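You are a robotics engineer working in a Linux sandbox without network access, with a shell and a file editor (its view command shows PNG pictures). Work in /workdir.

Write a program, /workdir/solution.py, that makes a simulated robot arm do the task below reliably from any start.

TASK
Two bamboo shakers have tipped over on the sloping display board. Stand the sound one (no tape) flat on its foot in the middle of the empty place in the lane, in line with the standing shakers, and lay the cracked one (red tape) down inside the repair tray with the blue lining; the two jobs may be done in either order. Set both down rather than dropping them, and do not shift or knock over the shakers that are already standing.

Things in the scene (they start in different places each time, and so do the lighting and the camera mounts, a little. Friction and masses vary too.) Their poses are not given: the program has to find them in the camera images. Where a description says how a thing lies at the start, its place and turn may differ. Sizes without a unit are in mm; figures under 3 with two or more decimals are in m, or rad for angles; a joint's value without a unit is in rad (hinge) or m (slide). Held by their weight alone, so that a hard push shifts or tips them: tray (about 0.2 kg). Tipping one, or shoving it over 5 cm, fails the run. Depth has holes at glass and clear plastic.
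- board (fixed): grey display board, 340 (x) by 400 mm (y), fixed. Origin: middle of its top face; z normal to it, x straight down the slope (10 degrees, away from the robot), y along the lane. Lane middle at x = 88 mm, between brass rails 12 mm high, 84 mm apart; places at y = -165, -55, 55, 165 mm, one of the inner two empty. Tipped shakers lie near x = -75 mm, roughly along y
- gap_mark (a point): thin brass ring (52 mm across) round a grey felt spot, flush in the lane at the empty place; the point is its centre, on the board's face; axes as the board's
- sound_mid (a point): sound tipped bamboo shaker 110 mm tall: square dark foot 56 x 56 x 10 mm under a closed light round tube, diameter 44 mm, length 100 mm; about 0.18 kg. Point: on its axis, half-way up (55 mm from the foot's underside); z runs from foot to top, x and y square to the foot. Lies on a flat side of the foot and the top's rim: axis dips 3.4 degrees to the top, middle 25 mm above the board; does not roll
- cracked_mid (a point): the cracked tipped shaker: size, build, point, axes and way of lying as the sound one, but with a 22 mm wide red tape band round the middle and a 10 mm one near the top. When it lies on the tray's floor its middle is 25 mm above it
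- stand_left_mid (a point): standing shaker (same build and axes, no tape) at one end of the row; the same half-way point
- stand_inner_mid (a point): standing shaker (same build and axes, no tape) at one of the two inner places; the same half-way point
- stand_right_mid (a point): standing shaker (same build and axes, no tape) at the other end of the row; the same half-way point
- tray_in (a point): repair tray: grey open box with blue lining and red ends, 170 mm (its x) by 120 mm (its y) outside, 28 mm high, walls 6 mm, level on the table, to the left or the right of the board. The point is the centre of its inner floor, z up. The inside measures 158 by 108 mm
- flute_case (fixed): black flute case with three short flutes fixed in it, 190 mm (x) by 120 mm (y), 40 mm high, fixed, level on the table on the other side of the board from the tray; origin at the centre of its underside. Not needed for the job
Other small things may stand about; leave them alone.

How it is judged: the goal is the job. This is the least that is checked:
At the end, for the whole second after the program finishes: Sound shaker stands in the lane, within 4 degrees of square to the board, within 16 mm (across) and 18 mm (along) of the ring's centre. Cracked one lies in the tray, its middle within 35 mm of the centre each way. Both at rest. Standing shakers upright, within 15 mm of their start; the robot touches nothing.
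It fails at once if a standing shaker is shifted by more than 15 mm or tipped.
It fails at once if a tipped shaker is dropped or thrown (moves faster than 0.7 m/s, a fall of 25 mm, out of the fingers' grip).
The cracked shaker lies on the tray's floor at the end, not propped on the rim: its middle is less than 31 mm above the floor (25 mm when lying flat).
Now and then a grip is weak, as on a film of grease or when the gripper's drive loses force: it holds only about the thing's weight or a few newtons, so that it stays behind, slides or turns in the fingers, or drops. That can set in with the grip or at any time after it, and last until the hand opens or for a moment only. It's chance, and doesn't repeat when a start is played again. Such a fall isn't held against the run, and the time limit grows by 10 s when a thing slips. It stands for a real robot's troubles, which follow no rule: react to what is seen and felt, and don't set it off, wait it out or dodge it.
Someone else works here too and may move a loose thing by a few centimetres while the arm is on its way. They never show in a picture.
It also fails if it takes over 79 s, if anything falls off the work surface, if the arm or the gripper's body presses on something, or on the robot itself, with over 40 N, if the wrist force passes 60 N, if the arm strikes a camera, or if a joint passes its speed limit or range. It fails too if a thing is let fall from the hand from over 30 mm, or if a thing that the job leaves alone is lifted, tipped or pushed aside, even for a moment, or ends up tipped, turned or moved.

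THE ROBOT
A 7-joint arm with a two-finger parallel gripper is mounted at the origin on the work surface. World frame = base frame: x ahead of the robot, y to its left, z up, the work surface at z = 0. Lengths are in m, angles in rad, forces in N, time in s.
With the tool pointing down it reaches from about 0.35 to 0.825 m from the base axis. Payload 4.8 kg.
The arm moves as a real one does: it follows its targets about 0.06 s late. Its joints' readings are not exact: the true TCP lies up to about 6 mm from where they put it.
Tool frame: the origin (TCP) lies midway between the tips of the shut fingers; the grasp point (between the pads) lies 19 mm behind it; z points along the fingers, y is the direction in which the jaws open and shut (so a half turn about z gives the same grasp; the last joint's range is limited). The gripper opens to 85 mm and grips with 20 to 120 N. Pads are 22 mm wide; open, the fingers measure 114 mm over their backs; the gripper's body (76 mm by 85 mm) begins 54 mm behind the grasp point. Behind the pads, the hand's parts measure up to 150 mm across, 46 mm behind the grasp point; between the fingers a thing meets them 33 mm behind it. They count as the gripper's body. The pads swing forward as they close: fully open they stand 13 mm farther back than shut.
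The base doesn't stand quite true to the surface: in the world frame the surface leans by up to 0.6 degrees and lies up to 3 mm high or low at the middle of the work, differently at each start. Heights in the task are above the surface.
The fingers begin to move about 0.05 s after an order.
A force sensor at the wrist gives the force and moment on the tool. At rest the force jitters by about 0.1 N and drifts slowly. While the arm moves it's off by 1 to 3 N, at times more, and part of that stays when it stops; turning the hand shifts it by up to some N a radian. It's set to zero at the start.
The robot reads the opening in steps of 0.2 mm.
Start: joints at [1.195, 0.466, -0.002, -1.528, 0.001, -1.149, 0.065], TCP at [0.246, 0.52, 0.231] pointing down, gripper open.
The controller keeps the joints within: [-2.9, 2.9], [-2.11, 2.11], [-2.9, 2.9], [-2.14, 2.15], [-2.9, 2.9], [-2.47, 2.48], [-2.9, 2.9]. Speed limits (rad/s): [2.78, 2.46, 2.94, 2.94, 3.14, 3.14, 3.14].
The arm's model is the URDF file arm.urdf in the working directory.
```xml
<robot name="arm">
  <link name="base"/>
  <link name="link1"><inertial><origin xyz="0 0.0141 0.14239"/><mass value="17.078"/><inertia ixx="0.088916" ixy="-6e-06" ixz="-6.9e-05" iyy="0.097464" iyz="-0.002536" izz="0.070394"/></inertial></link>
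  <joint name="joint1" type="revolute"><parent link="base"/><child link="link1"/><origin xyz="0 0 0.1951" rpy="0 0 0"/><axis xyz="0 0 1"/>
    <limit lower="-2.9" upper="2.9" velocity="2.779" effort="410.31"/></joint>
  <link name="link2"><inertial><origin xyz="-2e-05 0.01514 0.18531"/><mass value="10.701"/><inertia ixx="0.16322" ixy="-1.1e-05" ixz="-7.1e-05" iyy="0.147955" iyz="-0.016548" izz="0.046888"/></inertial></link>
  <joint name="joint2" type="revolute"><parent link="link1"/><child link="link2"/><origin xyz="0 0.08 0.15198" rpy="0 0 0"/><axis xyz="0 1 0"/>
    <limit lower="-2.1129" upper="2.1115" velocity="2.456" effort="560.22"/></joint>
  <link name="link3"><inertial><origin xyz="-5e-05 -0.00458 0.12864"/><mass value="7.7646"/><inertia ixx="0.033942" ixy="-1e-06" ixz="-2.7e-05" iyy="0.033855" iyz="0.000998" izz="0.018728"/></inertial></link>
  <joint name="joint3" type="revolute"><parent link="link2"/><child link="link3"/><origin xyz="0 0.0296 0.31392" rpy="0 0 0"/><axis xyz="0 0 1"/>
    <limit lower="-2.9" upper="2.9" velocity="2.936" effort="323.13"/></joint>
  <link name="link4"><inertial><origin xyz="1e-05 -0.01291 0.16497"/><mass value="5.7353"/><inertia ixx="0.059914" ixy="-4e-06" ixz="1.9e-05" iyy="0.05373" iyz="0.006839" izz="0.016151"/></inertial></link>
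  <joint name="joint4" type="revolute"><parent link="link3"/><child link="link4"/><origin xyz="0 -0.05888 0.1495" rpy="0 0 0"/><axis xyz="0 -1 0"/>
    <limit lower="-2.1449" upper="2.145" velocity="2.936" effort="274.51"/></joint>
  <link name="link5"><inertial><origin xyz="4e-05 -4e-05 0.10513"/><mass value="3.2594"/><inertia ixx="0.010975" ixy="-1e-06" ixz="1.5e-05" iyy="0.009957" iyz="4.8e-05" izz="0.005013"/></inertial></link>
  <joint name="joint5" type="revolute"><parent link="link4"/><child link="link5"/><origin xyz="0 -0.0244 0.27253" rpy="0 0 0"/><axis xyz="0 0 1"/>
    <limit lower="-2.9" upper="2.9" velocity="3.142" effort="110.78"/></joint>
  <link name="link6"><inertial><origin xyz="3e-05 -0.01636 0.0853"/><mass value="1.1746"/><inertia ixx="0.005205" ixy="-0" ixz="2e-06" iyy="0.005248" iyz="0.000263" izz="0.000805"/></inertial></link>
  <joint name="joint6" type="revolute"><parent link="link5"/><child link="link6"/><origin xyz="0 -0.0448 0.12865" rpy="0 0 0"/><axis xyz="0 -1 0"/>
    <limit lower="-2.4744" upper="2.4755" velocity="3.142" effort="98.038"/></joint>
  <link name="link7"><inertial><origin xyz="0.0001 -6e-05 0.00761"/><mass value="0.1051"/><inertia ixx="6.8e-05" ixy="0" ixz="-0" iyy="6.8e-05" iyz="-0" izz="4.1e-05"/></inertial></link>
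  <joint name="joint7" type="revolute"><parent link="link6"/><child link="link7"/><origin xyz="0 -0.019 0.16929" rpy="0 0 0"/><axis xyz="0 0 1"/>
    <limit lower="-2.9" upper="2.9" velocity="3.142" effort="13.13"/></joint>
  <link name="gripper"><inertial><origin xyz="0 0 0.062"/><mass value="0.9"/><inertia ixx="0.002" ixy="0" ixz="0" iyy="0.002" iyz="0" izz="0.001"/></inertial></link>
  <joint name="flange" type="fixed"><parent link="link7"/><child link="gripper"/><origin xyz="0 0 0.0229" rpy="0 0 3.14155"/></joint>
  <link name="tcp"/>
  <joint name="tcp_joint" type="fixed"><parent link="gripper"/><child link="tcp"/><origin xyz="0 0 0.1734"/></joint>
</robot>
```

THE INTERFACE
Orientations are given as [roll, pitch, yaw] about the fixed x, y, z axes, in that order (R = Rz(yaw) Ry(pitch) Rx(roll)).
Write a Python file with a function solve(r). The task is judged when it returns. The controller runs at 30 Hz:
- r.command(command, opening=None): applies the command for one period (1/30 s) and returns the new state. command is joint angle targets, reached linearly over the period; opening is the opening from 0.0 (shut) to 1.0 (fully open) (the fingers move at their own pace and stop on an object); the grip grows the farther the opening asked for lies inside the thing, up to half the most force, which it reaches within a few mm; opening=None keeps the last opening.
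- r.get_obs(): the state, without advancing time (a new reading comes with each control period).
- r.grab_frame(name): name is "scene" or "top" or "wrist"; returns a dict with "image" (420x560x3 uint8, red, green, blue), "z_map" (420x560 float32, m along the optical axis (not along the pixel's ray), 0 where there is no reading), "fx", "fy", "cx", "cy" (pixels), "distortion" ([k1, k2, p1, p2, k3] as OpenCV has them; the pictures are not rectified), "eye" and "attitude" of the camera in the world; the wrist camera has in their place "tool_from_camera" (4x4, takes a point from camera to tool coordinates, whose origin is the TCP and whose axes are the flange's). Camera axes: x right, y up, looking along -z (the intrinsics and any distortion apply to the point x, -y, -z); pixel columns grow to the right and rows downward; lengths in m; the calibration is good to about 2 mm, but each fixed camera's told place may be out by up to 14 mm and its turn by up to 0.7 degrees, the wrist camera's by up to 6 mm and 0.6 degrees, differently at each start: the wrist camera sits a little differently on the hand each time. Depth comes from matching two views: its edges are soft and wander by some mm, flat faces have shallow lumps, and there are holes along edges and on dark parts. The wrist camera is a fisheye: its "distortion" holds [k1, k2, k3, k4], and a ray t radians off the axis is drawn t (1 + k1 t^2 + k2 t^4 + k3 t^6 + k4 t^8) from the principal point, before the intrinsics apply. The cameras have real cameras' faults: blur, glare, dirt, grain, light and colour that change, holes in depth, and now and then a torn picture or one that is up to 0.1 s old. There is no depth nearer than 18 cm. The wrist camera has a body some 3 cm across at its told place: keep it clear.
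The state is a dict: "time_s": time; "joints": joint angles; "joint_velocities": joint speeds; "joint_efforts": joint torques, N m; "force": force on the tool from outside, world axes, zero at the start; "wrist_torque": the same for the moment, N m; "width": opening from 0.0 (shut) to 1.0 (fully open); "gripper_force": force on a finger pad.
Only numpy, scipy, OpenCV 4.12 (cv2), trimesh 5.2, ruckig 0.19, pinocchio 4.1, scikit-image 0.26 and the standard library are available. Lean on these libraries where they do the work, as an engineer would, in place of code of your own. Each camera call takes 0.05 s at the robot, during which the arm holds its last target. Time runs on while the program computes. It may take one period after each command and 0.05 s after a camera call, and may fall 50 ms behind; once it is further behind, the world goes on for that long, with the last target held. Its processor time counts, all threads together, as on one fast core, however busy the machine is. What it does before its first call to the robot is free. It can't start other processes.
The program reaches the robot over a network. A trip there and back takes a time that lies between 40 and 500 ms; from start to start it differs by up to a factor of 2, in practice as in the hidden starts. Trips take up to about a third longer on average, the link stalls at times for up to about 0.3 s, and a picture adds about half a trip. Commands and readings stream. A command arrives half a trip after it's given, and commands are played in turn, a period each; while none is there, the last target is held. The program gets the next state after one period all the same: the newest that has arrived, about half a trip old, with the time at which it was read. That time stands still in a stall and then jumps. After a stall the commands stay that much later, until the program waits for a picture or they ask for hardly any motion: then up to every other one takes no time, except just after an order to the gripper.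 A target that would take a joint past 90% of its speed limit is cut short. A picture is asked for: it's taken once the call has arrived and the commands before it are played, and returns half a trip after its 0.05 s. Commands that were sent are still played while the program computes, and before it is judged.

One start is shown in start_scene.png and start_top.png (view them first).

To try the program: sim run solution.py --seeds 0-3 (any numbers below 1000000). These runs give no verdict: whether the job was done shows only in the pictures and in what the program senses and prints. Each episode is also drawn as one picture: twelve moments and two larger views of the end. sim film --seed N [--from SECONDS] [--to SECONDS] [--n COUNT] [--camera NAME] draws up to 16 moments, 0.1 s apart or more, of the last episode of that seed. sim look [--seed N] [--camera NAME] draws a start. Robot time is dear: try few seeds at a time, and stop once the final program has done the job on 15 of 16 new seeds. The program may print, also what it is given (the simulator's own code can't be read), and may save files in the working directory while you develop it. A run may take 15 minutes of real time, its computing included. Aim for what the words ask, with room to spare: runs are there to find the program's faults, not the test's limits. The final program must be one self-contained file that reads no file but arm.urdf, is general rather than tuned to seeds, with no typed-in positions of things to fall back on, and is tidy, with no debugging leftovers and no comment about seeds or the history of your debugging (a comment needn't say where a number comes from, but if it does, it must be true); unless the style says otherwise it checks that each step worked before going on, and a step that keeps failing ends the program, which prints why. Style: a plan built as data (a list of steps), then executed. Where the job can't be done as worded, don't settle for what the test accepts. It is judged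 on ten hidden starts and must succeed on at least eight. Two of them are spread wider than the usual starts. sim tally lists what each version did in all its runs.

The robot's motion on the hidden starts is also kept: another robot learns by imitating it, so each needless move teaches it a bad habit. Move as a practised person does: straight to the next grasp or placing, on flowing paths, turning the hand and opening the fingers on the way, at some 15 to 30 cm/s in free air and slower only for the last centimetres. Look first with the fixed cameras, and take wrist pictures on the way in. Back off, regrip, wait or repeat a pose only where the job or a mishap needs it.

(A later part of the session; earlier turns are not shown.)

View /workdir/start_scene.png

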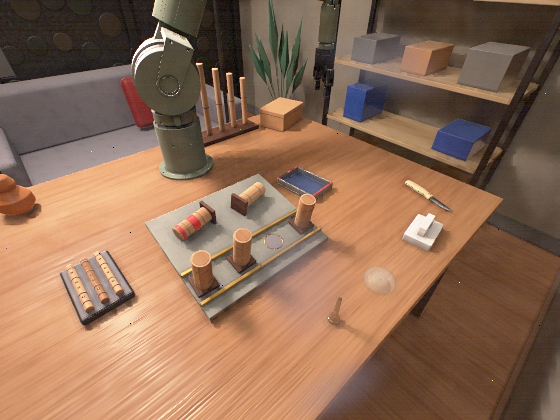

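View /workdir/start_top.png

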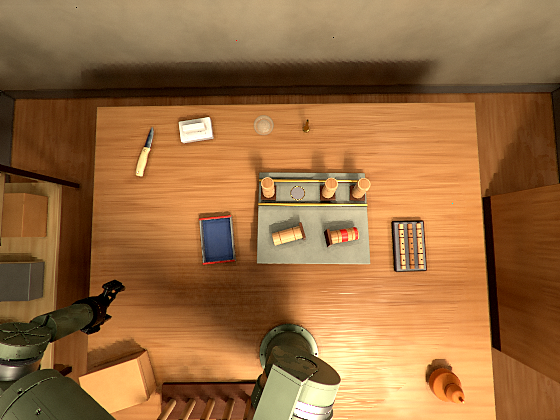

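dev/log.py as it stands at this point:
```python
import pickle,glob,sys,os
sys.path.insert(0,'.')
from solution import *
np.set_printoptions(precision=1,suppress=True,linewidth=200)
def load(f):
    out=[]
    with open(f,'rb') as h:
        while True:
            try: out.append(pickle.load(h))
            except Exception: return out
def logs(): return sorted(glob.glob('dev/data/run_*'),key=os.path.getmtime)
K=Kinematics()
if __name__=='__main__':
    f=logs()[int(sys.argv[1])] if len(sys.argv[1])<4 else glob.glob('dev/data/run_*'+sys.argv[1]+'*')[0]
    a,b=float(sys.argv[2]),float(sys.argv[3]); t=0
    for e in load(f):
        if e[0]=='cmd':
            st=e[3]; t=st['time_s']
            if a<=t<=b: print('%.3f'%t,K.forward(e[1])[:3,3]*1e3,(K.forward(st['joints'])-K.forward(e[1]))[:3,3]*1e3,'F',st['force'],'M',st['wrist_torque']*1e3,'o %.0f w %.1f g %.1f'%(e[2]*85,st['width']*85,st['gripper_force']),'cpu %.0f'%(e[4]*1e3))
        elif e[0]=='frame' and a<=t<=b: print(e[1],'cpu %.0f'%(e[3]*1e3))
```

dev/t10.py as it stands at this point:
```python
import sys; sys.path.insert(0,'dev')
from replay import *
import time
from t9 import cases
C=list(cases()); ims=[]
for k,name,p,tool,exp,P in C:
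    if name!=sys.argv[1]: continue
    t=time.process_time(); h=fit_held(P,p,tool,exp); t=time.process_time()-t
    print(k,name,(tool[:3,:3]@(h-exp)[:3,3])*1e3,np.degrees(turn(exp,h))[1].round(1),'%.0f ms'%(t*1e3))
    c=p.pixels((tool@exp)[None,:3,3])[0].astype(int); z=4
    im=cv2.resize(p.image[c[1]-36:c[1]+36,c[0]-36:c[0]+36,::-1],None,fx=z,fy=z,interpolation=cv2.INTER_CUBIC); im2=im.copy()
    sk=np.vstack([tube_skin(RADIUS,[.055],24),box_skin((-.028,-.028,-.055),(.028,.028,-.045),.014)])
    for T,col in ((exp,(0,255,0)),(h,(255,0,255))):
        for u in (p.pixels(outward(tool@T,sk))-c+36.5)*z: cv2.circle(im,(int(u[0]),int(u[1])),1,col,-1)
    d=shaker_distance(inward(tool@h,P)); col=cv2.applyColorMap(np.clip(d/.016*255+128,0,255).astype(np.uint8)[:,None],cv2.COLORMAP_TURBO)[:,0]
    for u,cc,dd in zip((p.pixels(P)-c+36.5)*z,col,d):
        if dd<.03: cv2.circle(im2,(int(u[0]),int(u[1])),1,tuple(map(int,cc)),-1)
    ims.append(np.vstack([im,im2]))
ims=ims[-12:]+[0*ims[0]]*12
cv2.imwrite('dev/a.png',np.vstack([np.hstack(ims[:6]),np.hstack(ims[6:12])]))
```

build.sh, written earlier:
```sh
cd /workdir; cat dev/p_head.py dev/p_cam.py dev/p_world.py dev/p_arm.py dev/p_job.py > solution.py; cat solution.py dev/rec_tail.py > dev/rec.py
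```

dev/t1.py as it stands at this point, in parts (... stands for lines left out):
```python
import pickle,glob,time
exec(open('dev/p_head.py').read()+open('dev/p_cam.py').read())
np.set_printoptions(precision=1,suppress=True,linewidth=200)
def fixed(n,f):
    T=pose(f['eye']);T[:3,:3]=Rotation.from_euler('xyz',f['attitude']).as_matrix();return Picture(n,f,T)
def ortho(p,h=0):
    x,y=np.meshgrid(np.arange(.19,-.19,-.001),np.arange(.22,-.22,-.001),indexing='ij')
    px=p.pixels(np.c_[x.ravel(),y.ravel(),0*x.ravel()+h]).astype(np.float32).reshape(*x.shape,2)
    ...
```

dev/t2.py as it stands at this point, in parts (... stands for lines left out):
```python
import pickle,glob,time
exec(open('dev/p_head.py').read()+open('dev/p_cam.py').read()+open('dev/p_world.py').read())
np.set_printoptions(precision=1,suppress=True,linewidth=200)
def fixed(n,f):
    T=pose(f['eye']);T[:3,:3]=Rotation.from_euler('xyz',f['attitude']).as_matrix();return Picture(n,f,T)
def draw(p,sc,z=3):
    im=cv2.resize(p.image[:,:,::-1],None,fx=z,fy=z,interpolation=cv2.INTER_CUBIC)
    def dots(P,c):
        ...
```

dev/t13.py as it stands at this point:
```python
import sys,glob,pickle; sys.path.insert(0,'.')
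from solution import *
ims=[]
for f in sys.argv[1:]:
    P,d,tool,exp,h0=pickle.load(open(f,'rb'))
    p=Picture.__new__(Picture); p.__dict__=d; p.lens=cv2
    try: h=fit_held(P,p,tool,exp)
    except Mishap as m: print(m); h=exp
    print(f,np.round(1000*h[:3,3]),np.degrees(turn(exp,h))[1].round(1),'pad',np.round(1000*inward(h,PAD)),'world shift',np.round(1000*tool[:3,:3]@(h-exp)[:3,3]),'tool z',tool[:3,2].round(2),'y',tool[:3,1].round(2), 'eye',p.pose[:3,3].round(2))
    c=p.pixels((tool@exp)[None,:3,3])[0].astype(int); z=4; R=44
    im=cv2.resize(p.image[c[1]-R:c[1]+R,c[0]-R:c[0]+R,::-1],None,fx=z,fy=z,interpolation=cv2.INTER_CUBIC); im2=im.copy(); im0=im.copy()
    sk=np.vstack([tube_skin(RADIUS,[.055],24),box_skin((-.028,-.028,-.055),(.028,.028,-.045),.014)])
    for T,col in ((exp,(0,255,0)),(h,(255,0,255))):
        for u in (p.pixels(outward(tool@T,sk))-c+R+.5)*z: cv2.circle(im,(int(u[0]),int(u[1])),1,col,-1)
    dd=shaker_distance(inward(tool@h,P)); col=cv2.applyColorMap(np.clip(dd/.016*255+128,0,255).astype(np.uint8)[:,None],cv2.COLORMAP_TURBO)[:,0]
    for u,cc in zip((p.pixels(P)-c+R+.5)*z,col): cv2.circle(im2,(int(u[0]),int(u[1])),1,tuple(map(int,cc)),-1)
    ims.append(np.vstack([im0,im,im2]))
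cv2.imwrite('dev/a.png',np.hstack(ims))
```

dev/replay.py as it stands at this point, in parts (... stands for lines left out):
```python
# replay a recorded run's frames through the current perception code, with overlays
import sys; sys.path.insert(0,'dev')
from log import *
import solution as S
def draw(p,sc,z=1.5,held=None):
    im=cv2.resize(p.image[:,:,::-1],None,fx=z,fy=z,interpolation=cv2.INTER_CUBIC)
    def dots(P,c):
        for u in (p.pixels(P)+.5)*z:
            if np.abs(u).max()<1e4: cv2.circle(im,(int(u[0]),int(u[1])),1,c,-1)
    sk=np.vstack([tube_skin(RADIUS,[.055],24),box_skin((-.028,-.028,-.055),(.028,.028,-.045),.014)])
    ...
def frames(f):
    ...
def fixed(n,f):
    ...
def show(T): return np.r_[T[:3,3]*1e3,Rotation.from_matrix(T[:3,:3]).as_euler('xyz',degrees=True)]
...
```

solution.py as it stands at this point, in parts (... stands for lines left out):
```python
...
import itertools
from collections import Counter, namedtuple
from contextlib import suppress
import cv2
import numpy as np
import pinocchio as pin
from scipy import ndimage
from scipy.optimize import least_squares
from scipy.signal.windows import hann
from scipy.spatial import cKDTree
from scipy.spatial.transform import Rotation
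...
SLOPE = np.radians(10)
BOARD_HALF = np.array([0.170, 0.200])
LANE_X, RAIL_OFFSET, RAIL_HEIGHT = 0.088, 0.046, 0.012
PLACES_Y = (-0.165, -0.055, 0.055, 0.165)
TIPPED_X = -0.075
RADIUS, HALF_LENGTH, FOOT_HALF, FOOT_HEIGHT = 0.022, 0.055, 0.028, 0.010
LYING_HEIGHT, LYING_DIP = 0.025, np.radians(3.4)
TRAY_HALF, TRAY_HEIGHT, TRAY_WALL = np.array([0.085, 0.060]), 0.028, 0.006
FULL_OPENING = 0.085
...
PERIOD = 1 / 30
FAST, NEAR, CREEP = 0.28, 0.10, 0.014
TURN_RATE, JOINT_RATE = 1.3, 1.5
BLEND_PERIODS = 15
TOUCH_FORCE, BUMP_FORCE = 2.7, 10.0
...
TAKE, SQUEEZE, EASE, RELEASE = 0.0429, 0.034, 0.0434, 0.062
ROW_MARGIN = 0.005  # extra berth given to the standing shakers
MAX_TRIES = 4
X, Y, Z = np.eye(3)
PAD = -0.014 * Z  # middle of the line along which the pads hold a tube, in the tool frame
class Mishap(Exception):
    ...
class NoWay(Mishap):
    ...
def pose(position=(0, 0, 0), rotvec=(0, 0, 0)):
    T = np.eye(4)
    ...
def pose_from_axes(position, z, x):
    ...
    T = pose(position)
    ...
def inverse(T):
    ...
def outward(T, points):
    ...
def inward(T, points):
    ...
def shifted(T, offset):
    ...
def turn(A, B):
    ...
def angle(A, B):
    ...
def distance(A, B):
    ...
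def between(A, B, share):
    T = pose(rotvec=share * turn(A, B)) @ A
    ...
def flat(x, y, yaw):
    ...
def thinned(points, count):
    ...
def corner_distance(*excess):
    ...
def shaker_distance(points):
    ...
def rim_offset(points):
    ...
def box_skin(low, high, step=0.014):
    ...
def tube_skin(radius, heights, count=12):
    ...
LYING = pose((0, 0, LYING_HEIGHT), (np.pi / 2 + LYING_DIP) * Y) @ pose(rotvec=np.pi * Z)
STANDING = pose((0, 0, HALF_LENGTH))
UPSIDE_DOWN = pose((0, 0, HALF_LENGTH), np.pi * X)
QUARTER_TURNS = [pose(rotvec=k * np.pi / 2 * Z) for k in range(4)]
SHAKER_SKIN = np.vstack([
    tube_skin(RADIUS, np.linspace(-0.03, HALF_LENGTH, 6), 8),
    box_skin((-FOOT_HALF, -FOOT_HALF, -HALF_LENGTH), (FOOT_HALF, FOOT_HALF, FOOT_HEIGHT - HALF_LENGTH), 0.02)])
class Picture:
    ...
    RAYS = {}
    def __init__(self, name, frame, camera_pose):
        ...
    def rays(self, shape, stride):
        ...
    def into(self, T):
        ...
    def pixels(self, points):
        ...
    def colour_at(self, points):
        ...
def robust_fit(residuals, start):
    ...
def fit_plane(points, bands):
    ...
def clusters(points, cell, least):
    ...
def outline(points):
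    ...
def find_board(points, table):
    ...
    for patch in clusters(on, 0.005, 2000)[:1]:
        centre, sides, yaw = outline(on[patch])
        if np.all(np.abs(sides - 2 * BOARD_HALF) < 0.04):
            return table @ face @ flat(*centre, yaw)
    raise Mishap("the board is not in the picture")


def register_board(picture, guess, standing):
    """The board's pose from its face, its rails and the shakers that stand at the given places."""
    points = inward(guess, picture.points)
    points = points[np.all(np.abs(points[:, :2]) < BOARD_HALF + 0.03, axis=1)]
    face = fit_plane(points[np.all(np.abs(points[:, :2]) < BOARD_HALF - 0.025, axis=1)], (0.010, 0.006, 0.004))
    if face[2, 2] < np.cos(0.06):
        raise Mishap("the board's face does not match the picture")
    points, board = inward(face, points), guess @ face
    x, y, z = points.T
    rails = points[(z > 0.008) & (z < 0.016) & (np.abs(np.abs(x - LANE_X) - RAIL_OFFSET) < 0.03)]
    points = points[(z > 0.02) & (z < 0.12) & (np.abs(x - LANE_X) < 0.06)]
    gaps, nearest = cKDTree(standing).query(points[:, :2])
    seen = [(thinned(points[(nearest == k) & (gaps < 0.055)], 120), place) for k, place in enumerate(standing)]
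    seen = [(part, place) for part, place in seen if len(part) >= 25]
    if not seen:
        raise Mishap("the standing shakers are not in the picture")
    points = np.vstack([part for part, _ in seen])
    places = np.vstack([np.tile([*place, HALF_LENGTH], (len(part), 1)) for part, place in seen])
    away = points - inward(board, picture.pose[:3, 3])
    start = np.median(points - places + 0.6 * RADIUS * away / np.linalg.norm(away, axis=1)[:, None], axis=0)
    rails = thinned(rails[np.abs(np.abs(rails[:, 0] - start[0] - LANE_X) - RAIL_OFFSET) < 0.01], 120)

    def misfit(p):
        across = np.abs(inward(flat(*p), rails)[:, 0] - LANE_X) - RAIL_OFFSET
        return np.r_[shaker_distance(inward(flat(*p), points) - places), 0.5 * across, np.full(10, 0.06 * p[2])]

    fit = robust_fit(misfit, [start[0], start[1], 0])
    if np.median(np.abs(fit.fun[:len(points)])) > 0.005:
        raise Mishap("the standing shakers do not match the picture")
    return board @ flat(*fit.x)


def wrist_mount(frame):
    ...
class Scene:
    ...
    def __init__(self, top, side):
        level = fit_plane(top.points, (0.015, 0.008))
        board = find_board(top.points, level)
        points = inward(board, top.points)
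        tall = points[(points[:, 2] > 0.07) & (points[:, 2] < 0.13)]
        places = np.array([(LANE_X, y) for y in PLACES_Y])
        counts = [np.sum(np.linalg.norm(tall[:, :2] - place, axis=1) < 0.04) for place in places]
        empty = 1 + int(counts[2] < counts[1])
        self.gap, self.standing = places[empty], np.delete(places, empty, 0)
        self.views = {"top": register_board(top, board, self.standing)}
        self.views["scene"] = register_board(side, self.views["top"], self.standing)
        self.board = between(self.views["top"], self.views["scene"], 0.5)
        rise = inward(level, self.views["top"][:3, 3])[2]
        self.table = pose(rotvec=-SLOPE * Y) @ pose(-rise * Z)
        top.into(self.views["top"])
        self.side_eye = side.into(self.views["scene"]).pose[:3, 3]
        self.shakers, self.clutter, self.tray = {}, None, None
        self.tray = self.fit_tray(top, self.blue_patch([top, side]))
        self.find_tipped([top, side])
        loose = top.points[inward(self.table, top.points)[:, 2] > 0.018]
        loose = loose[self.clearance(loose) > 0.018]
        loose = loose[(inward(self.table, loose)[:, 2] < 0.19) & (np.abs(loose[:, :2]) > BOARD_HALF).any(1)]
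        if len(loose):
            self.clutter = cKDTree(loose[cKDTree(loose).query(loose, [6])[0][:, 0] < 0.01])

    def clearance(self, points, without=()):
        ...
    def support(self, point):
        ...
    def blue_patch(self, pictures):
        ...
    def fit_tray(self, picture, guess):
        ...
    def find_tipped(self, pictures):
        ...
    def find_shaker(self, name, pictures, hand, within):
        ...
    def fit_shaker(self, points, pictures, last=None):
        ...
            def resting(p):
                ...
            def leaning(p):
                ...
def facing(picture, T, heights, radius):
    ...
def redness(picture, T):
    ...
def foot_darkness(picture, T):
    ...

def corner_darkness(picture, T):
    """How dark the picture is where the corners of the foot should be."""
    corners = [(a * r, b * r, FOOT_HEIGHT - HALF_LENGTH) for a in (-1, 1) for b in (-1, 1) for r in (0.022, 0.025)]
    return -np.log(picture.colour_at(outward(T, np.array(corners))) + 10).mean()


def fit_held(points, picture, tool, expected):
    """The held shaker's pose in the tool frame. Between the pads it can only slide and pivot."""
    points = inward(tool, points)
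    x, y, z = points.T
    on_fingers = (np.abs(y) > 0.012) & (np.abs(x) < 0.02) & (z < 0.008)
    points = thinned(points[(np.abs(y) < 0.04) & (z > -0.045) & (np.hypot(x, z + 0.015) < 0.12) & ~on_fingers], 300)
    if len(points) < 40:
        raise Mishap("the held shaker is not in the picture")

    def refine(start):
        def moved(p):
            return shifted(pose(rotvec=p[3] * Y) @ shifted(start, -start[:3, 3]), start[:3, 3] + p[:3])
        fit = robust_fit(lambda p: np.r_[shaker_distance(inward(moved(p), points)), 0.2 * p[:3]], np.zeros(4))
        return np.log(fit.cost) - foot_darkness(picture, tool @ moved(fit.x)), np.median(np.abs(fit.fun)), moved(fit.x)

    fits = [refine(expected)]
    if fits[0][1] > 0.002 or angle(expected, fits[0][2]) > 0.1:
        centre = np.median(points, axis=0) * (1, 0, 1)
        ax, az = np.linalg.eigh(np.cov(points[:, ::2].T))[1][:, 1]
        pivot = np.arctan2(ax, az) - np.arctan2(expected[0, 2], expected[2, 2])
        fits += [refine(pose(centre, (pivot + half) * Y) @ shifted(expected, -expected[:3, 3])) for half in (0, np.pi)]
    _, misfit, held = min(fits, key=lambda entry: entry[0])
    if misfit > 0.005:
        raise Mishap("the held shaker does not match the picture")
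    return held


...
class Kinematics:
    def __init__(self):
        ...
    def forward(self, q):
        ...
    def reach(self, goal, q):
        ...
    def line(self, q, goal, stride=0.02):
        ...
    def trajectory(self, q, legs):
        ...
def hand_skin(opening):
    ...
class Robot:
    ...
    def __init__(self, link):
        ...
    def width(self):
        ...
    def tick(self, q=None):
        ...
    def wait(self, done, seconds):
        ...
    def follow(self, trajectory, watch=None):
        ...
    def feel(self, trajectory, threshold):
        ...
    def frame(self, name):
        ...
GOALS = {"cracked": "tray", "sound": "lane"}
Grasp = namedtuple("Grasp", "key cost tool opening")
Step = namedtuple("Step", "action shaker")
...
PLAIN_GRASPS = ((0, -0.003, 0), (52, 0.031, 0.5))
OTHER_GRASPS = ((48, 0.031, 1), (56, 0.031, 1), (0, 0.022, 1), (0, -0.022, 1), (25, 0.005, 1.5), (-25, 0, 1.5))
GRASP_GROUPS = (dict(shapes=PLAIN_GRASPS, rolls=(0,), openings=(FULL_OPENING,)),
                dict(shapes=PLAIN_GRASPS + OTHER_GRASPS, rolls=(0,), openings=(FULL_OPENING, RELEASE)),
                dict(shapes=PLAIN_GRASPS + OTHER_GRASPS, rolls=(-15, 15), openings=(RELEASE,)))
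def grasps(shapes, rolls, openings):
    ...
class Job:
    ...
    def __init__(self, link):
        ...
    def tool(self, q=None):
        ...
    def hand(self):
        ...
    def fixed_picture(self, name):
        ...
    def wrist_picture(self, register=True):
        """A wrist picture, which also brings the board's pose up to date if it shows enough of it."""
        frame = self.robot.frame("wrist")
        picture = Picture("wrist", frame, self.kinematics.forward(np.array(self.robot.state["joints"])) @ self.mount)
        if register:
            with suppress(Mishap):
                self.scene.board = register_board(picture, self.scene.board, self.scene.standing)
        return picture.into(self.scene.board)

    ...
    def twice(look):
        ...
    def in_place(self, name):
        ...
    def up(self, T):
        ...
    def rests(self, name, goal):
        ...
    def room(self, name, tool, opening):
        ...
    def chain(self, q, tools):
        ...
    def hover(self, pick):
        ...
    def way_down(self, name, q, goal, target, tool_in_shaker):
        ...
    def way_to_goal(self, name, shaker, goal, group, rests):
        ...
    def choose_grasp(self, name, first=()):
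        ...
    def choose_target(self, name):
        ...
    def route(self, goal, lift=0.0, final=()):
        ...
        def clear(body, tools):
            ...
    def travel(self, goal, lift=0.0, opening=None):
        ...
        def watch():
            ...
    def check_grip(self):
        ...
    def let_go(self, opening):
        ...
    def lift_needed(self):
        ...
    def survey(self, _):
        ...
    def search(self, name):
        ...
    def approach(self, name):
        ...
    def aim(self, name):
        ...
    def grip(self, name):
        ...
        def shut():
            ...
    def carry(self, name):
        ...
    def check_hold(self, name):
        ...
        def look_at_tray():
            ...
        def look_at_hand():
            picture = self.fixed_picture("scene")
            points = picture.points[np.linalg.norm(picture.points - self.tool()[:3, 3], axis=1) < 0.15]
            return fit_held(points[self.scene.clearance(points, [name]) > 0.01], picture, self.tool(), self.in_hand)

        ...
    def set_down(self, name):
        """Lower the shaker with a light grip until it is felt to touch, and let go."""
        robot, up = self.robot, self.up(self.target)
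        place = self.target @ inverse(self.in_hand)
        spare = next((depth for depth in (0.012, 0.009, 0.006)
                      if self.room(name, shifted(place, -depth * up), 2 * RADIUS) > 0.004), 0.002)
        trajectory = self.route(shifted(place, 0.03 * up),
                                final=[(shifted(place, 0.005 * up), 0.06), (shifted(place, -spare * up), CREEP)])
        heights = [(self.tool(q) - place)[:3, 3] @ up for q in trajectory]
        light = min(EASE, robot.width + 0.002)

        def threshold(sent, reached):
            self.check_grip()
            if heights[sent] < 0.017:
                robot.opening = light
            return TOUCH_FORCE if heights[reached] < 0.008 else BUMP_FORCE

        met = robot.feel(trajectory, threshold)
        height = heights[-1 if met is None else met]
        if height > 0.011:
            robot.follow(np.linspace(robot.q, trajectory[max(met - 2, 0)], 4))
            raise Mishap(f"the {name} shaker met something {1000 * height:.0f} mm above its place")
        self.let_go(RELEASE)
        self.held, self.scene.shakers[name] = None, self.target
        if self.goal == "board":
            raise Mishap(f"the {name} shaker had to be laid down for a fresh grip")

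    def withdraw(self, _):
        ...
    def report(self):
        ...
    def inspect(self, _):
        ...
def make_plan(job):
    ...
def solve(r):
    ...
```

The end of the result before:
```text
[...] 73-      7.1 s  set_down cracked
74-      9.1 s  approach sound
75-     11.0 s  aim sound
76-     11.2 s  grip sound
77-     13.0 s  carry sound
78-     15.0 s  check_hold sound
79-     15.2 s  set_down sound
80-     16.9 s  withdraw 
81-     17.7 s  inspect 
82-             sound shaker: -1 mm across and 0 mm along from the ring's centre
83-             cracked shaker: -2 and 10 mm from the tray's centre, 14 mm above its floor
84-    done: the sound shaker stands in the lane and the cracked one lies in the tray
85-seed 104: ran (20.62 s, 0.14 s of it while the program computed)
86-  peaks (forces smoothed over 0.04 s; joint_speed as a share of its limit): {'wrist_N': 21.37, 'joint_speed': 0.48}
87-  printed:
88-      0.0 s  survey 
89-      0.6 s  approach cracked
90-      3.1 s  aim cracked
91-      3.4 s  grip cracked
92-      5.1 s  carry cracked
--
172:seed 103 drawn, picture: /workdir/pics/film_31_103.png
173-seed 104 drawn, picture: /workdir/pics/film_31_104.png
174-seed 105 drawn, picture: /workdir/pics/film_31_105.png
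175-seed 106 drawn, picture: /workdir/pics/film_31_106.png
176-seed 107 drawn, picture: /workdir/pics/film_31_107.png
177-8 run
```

```bash
cd /workdir && cat > dev/rec_tail.py <<'EOF'


import pickle, os, time, traceback
_solve = solve
class Rec:
    def __init__(s, r): s.r=r; s.log=[]
    def command(s,q,o=None):
        st=s.r.command(q,o); s.log.append(('cmd',q,o,st,0)); return st
    def get_obs(s):
        st=s.r.get_obs(); s.log.append(('obs',st)); return st
    def grab_frame(s,n):
        f=s.r.grab_frame(n); s.log.append(('frame',n,f,0)); return f
def solve(r):
    rec=Rec(r)
    n='dev/data/run_%d_%d.pkl'%(time.time()%100000,os.getpid())
    print('log',n)
    try: _solve(rec)
    except Exception: print(traceback.format_exc())
    with open(n,'wb') as f:
        for e in rec.log: f.write(pickle.dumps(e))
EOF
(cat solution.py dev/inj1.py; echo "INJ['cracked']=[]"; cat dev/trace.py dev/rec_tail.py) > dev/x3.py; sim run dev/x3.py --seeds 103
cat > dev/t15.py <<'EOF'
import sys; sys.path.insert(0,'dev')
from log import *
for f in logs():
    L=load(f); q=None; out=[]
    for i,e in enumerate(L):
        if e[0]=='cmd': q=e[1]; t=e[3]['time_s']
        if e[0]=='frame' and e[1]=='wrist' and q is not None and i+1<len(L):
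            st=L[i+1][1]; A,B=K.forward(q),K.forward(st['joints']); out.append('%.1fmm %.2fdeg dt%.2f'%(1e3*distance(A,B),np.degrees(angle(A,B)),st['time_s']-t))
    print(f[-14:],out)
EOF
python3 dev/t15.py
```

```text
seed 103: ran (19.08 s, 0.41 s of it while the program computed)
  peaks (forces smoothed over 0.04 s; joint_speed as a share of its limit): {'wrist_N': 19.61, 'joint_speed': 0.45}; upsets: ['tray was moved 18 mm at 6.4 s']
  printed:
    log dev/data/run_26355_9276.pkl
      0.0 s  survey 
       MOUNT [ 2.7 -2.   1.5]
      0.5 s  approach cracked
      2.5 s  aim cracked
       REG [-0.  0. -0.] [ 0. -0.  0.] eye [-0.06  0.17  0.25]
       REG [ 2.4 -8.1  9.4] [-0.8  0.1 -1.8] eye [-0.07  0.18  0.25]
      3.1 s  grip cracked
      4.7 s  carry cracked
      7.2 s  check_hold cracked
       HELD [-5.7  2.4 -2.1] -0.7 9276
       DB [ 0.6  0.  -3.5]
      7.5 s  set_down cracked
       TOUCH 1.0 end -9.0 sent -1.3
      9.2 s  approach sound
     11.1 s  aim sound
       REG [ 1.9 -4.5  1.8] [0.2 0.2 1.5] eye [-0.01  0.08  0.21]
     11.3 s  grip sound
     13.1 s  carry sound
     15.1 s  check_hold sound
       HELD [ 3.8 28.  13.7] -122.1 9276
             it has turned -122 degrees and slid 69 mm in the fingers: allowing for that
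             check_hold failed: the sound shaker cannot be set down the way it is held
     15.3 s  carry sound
     15.9 s  check_hold sound
       HELD [ 1.2  1.3 -1.9] 0.2 9276
             check_hold failed: the sound shaker cannot be set down the way it is held
     16.1 s  carry sound
     16.7 s  check_hold sound
       HELD [ 2.   5.3 -1.8] -1.2 9276
             check_hold failed: the sound shaker cannot be set down the way it is held
     16.9 s  carry sound
     17.4 s  check_hold sound
       HELD [ 1.7  3.5 -0.7] -1.2 9276
             check_hold failed: the sound shaker cannot be set down the way it is held
    stopping: check_hold has failed 4 times
seed 103 drawn, picture: /workdir/pics/film_36_103.png
1 run
24645_4513.pkl ['2.2mm 0.22deg dt0.27', '0.9mm 0.12deg dt0.27']
24685_5253.pkl ['2.2mm 0.22deg dt0.27', '0.9mm 0.12deg dt0.27']
24739_5861.pkl ['2.2mm 0.22deg dt0.27']
24739_5860.pkl ['3.0mm 0.29deg dt0.20']
24788_7090.pkl ['3.0mm 0.31deg dt0.20', '4.4mm 0.37deg dt0.27', '1.1mm 0.07deg dt0.22']
24788_7089.pkl ['2.2mm 0.22deg dt0.27', '0.8mm 0.11deg dt0.28', '1.3mm 0.20deg dt0.30']
24978_9186.pkl ['2.8mm 0.32deg dt0.26', '2.3mm 0.23deg dt0.43', '2.6mm 0.32deg dt0.24']
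24978_9189.pkl ['2.8mm 0.29deg dt0.33', '0.7mm 0.07deg dt0.32', '4.3mm 0.49deg dt0.55']
24978_9190.pkl ['2.3mm 0.25deg dt0.29', '3.3mm 0.30deg dt0.31', '1.4mm 0.23deg dt0.30']
24978_9185.pkl ['2.3mm 0.29deg dt0.28', '1.2mm 0.13deg dt0.28', '1.7mm 0.23deg dt0.28']
5263_14109.pkl ['2.9mm 0.25deg dt0.38', '3.1mm 0.35deg dt0.26', '3.4mm 0.21deg dt0.25', '0.9mm 0.08deg dt0.28']
5286_15442.pkl ['1.3mm 0.24deg dt0.24', '5.6mm 0.48deg dt0.23', '2.4mm 0.22deg dt0.24', '0.6mm 0.09deg dt0.24', '2.3mm 0.23deg dt0.24', '1.2mm 0.16deg dt0.47', '3.2mm 0.32deg dt0.25', '1.6mm 0.18deg dt0.23', '4.8mm 0.47deg dt0.24', '3.7mm 0.26deg dt0.24', '3.4mm 0.33deg dt0.25', '2.0mm 0.09deg dt0.48']
5427_18694.pkl ['2.0mm 0.28deg dt0.22', '2.3mm 0.23deg dt0.22', '1.4mm 0.08deg dt0.20']
5427_18691.pkl ['1.7mm 0.20deg dt0.28', '2.8mm 0.21deg dt0.27', '0.9mm 0.14deg dt0.43']
5427_18690.pkl ['2.2mm 0.25deg dt0.20', '3.1mm 0.29deg dt0.21', '2.9mm 0.34deg dt0.22']
5427_18693.pkl ['2.8mm 0.29deg dt0.27', '3.1mm 0.33deg dt0.37', '1.3mm 0.14deg dt0.25']
5445_20700.pkl ['1.4mm 0.22deg dt0.31', '1.9mm 0.22deg dt0.33', '1.0mm 0.18deg dt0.33']
5446_20961.pkl ['1.6mm 0.21deg dt0.26', '3.8mm 0.28deg dt0.28', '1.3mm 0.13deg dt0.28']
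26244_7391.pkl ['2.3mm 0.16deg dt0.20', '2.9mm 0.35deg dt0.19', '2.8mm 0.27deg dt0.20']
26307_8422.pkl ['2.3mm 0.16deg dt0.20', '2.9mm 0.35deg dt0.19', '4.5mm 0.43deg dt0.20']
26355_9276.pkl ['2.3mm 0.16deg dt0.21', '1.4mm 0.14deg dt0.41', '3.3mm 0.40deg dt0.20', '2.3mm 0.22deg dt0.20']
```

```bash
cd /workdir && cat > dev/t16.py <<'EOF'
import sys; sys.path.insert(0,'dev')
from replay import *
f=glob.glob('dev/data/run_*'+sys.argv[1]+'*')[0]
F=frames(f); sc=Scene(fixed(*F[0][:2]),fixed(*F[1][:2])); M=wrist_mount(F[2][1]); row=[];dz=[]
for n,fr,st in F[3:]:
    if n!='wrist': continue
    p=Picture(n,fr,K.forward(st['joints'])@M)
    try: sc.board=register_board(p,sc.board,sc.standing); print('  board',show(sc.board))
    except Mishap as e: print('  ',e)
    p.into(sc.board); row.append(draw(p,sc,1.0))
    im=np.zeros((420,560,3),np.uint8); h=p.points[:,2]
    col=cv2.applyColorMap(np.clip((h+.03)/.15*255,0,255).astype(np.uint8)[:,None],cv2.COLORMAP_TURBO)[:,0]
    for u,c in zip(p.pixels(p.points),col): cv2.circle(im,(int(u[0]),int(u[1])),2,tuple(map(int,c)),-1)
    dz.append(im)
cv2.imwrite('dev/b.png',np.vstack([np.hstack(row[:3]),np.hstack(dz[:3])]))
EOF
python3 dev/t16.py 9276; python3 dev/t13.py dev/data/held_9276_[12].pkl dev/data/held_8422_1.pkl dev/data/held_5429_1.pkl
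```

View /workdir/dev/b.png

View /workdir/dev/a.png

```text
   the standing shakers do not match the picture
  board [530.8 108.6  51.4  -0.5   9.3  -5.4]
   the standing shakers are not in the picture
  board [532.5 103.9  49.4  -0.4   9.5  -3.9]
dev/data/held_9276_1.pkl [11.  4. 20.] -122.1 pad [  1.  -4. -36.] world shift [ 4. 28. 14.] tool z [ 0.    0.62 -0.79] y [1. 0. 0.] eye [ 0.42 -0.48  0.66]
dev/data/held_9276_2.pkl [11.  1. 22.] 0.2 pad [  2.  -1. -38.] world shift [ 1.  1. -2.] tool z [ 0.    0.62 -0.79] y [1. 0. 0.] eye [ 0.42 -0.48  0.66]
dev/data/held_8422_1.pkl [24. -0. 21.] 67.7 pad [ 4.  0. 43.] world shift [-0. 39. 20.] tool z [ 0.    0.62 -0.79] y [1. 0. 0.] eye [ 0.42 -0.48  0.66]
dev/data/held_5429_1.pkl [44.  3. 43.] -105.3 pad [ -1.  -3. -72.] world shift [ 3. 68. 16.] tool z [ 0.    0.62 -0.79] y [1. 0. 0.] eye [ 0.42 -0.48  0.66]
```

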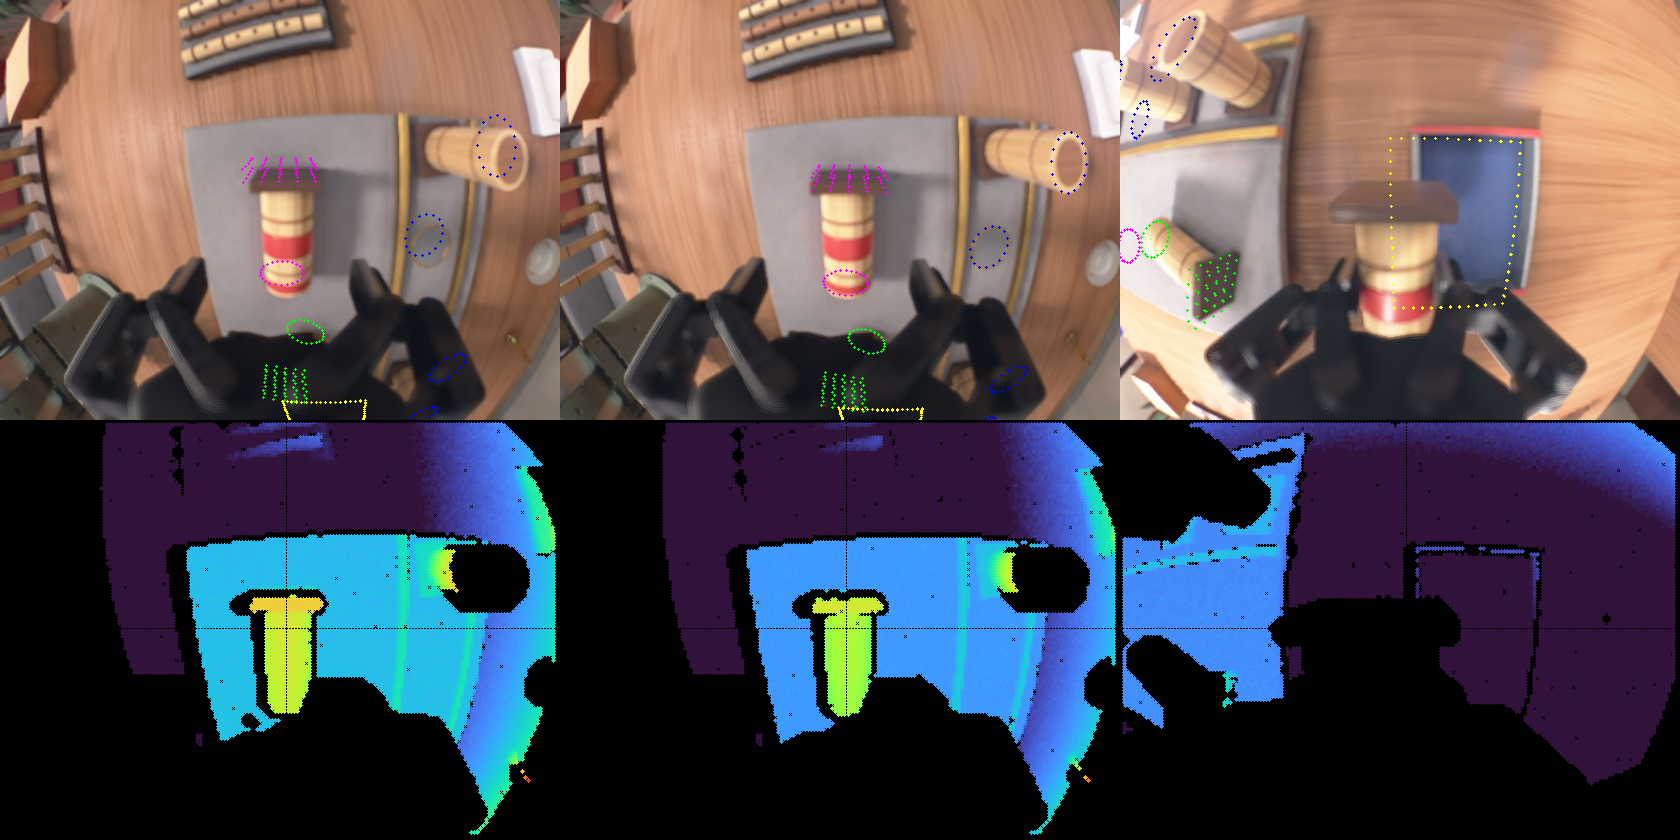

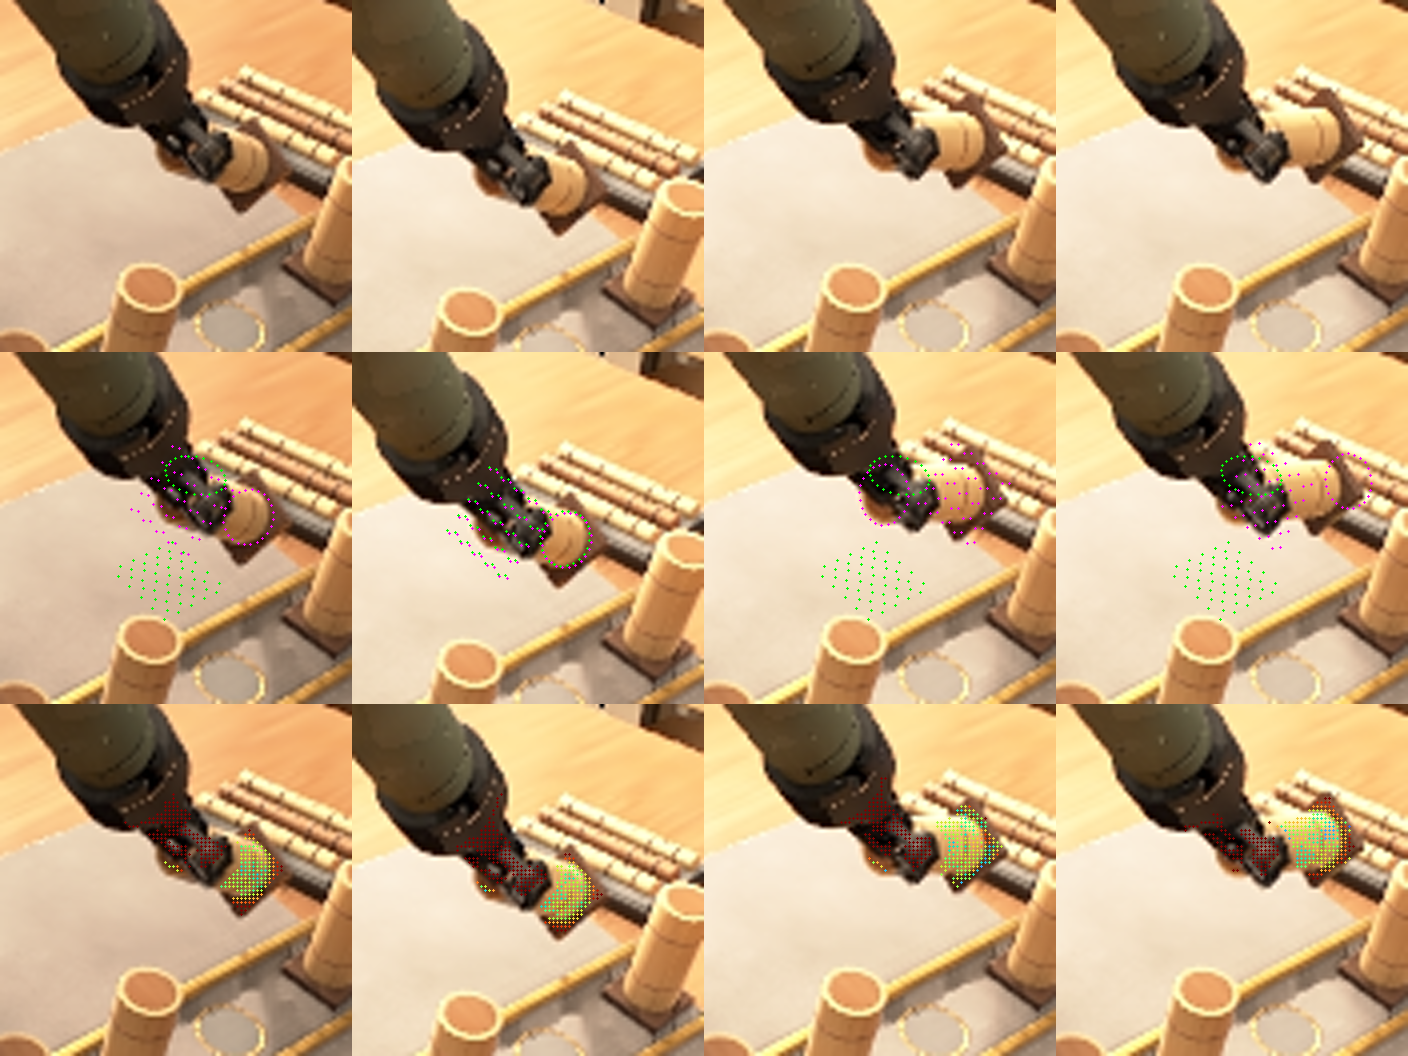

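```bash
cd /workdir && cp solution.py dev/v11b.py && python3 - <<'EOF'
import re
def sub(f,a,b):
    s=open(f).read(); assert s.count(a)==1,(f,a,s.count(a)); open(f,'w').write(s.replace(a,b))
sub('dev/p_cam.py','''def register_board(picture, guess, standing):
    """The board's pose from its face, its rails and the shakers that stand at the given places."""
    points = inward(guess, picture.points)
    points = points[np.all(np.abs(points[:, :2]) < BOARD_HALF + 0.03, axis=1)]
    face = fit_plane(points[np.all(np.abs(points[:, :2]) < BOARD_HALF - 0.025, axis=1)], (0.010, 0.006, 0.004))
    if face[2, 2] < np.cos(0.06):
        raise Mishap("the board's face does not match the picture")
    points, board = inward(face, points), guess @ face
    x, y, z = points.T
''','''def register_face(picture, guess):
    """The board's pose with its height and tilt taken from its face."""
    points = inward(guess, picture.points)
    face = fit_plane(points[np.all(np.abs(points[:, :2]) < BOARD_HALF - 0.025, axis=1)], (0.010, 0.006, 0.004))
    if face[2, 2] < np.cos(0.06):
        raise Mishap("the board's face does not match the picture")
    return guess @ face


def register_row(picture, board, standing):
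    """The board's pose, moved within its face to match the rails and the shakers at the given places."""
    points = inward(board, picture.points)
    points = points[np.all(np.abs(points[:, :2]) < BOARD_HALF + 0.03, axis=1)]
    x, y, z = points.T
''')
sub('dev/p_world.py','''        self.views = {"top": register_board(top, board, self.standing)}
        self.views["scene"] = register_board(side, self.views["top"], self.standing)
''','''        self.views = {"top": register_row(top, register_face(top, board), self.standing)}
        self.views["scene"] = register_row(side, register_face(side, self.views["top"]), self.standing)
''')
sub('dev/p_job.py','''                self.scene.board = register_board(picture, self.scene.board, self.scene.standing)
''','''                self.scene.board = register_face(picture, self.scene.board)
                self.scene.board = register_row(picture, self.scene.board, self.scene.standing)
''')
sub('dev/p_job.py','(0.012, 0.009, 0.006)','(0.02, 0.016, 0.012, 0.009, 0.006)')
s=open('dev/p_world.py').read()
i=s.index('    def refine(start):'); j=s.index('    if misfit > 0.005:')
s=s[:i]+'''    def moved(p):
        return pose(PAD, p[3] * Y) @ shifted(expected, p[:3] - PAD)

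    def misfit(p):
        return np.r_[shaker_distance(inward(moved(p), points)), 0.2 * p[:3]]

    starts = sorted(([0, 0, 0, pivot] for pivot in np.radians(np.arange(-105, 106, 15))),
                    key=lambda p: np.minimum(np.abs(misfit(np.array(p))), 0.012).sum())
    fit = min((robust_fit(misfit, start) for start in starts[:2]), key=lambda fit: fit.cost)
    if np.median(np.abs(fit.fun)) > 0.005 or shaker_distance(inward(moved(fit.x), PAD[None]))[0] > 0.005:
        raise Mishap("the held shaker does not match the picture")
    return moved(fit.x)
'''+s[s.index('    return held\n',j)+len('    return held\n'):]
s=s.replace('def fit_held(points, picture, tool, expected):','def fit_held(points, tool, expected):')
open('dev/p_world.py','w').write(s)
sub('dev/p_job.py','''            picture = self.fixed_picture("scene")
            points = picture.points[np.linalg.norm(picture.points - self.tool()[:3, 3], axis=1) < 0.15]
            return fit_held(points[self.scene.clearance(points, [name]) > 0.01], picture, self.tool(), self.in_hand)
''','''            points = self.fixed_picture("scene").points
            points = points[np.linalg.norm(points - self.tool()[:3, 3], axis=1) < 0.15]
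            return fit_held(points[self.scene.clearance(points, [name]) > 0.01], self.tool(), self.in_hand)
''')
EOF
sh dev/build.sh; sed -i 's/fit_held(P,p,tool,exp)/fit_held(P,tool,exp)/' dev/t13.py dev/t10.py
sed -i 's/^import solution as S/import solution as S\ndef register_board(p,g,s): return register_row(p,register_face(p,g),s)/' dev/replay.py
python3 dev/t13.py dev/data/held_9276_1.pkl dev/data/held_8422_[01].pkl dev/data/held_5429_[12].pkl; cat dev/t9.py; python3 dev/t10.py sound >dev/o1; cat dev/o1; python3 dev/t10.py cracked;  python3 dev/t13.py dev/data/held_9276_1.pkl dev/data/held_8422_[01].pkl dev/data/held_5429_[12].pkl >/dev/null
```

View /workdir/dev/a.png

```text
dev/data/held_9276_1.pkl [13.  3. 24.] 58.7 pad [-2. -3. 40.] world shift [ 3. 32. 11.] tool z [ 0.    0.62 -0.79] y [1. 0. 0.] eye [ 0.42 -0.48  0.66]
dev/data/held_8422_0.pkl [ -4.   3. -10.] -4.8 pad [ 4.  3. -3.] world shift [ 0. -3. -3.] tool z [ 0.23  0.   -0.97] y [ 0.08 -1.    0.02] eye [ 0.42 -0.48  0.66]
dev/data/held_8422_1.pkl [24. -0. 20.] 67.0 pad [ 4.  0. 42.] world shift [-0. 38. 21.] tool z [ 0.    0.62 -0.79] y [1. 0. 0.] eye [ 0.42 -0.48  0.66]
dev/data/held_5429_1.pkl [23.  2. 11.] 70.0 pad [ 6. -2. 33.] world shift [ 2. 31. 27.] tool z [ 0.    0.62 -0.79] y [1. 0. 0.] eye [ 0.42 -0.48  0.66]
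dev/data/held_5429_2.pkl [ 6. -2.  8.] -0.3 pad [ 9. -2. 21.] world shift [-2. -7. 12.] tool z [ 0.   -0.62 -0.79] y [1. 0. 0.] eye [ 0.42 -0.48  0.66]
import sys; sys.path.insert(0,'dev')
from replay import *
import io,contextlib
def cases():
  for f in logs():
    F=frames(f); names=[x[0] for x in F]
    if '14109' in f: pass
    elif names[-8:]!=['wrist','wrist','wrist','scene','wrist','scene','scene','top'] : continue
    i=len(F)-10 if '14109' not in f else 0
    with contextlib.redirect_stdout(io.StringIO()):
        sc=Scene(fixed(*F[i][:2]),fixed(*F[i+1][:2])); M=wrist_mount(F[i+2][1])
    for j,name,g in ((-7,'cracked',((0,-.003,0),)),(-4,'sound',((52,.031,0),))):
        n,fr,st=F[j]; sc.board=register_board(Picture(n,fr,K.forward(st['joints'])@M),sc.board,sc.standing)
        n,fr,st=F[j+(2 if name=='cracked' else 1)]; p=fixed(n,fr).into(sc.views['scene']); tool=inverse(sc.board)@K.forward(st['joints'])
        G=[x for x in grasps(g,(0,),(.085,)) if x.key[3]==0 and x.key[4]==(1 if name=='sound' else -1)][0]
        P=p.points[np.linalg.norm(p.points-tool[:3,3],axis=1)<.15]; P=P[sc.clearance(P,['cracked','sound'] if name=='sound' else ['cracked'])>.01]
        yield f[-9:-4],name,p,tool,inverse(G.tool),P
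if __name__=='__main__':
  C=list(cases()); pickle.dump(C,open('dev/held.pkl','wb'))
_9186 sound [-2.9  3.3 -4.6] -0.6 32 ms
_9189 sound [ 2.8  2.  -0.6] -0.2 29 ms
_9190 sound [1.5 1.8 6.3] 1.4 32 ms
_9185 sound [-3.1 -2.8  1.7] 1.8 17 ms
14109 sound [-4.  36.5  8.2] 49.9 64 ms
18694 sound [-1.4  2.9 -5.5] 2.4 35 ms
18691 sound [-0.4  2.8 -2. ] 1.4 31 ms
18690 sound [-1.9 -2.8 -3.7] 5.9 6 ms
18693 sound [-2.7 12.4 -3.6] 10.2 7 ms
20700 sound [-4.7 -7.1 -0.9] 0.3 7 ms
20961 sound [-1.4 -8.6 -3.9] 1.0 10 ms
_7391 sound [-1.1 -3.9  0.1] -0.1 8 ms
_8422 sound [-0.6 37.5 19.3] 67.6 16 ms
_9186 cracked [ 7.8  3.1 -1.9] -0.4 30 ms
_9189 cracked [-4.9 -1.2 -3.5] -3.5 32 ms
_9190 cracked [-0.3 -3.  -3.7] -3.8 20 ms
_9185 cracked [-3.6  3.2 -0.6] 0.9 30 ms
14109 cracked [-3.5  4.9 -0.3] -2.1 17 ms
18694 cracked [-1.6  0.8 -0.4] -0.4 30 ms
18691 cracked [1.4 5.7 0.1] -2.4 16 ms
18690 cracked [-3.5  5.9  0.3] -1.1 17 ms
18693 cracked [-5.  -4.  -3.5] -5.1 19 ms
20700 cracked [-11.5  -4.3  -6. ] 0.5 8 ms
20961 cracked [-2.  -2.7 -2. ] -0.9 5 ms
_7391 cracked [ 1.  -2.6  2.6] -0.1 5 ms
_8422 cracked [ 1.5 -2.4 -0.8] -4.6 5 ms
```

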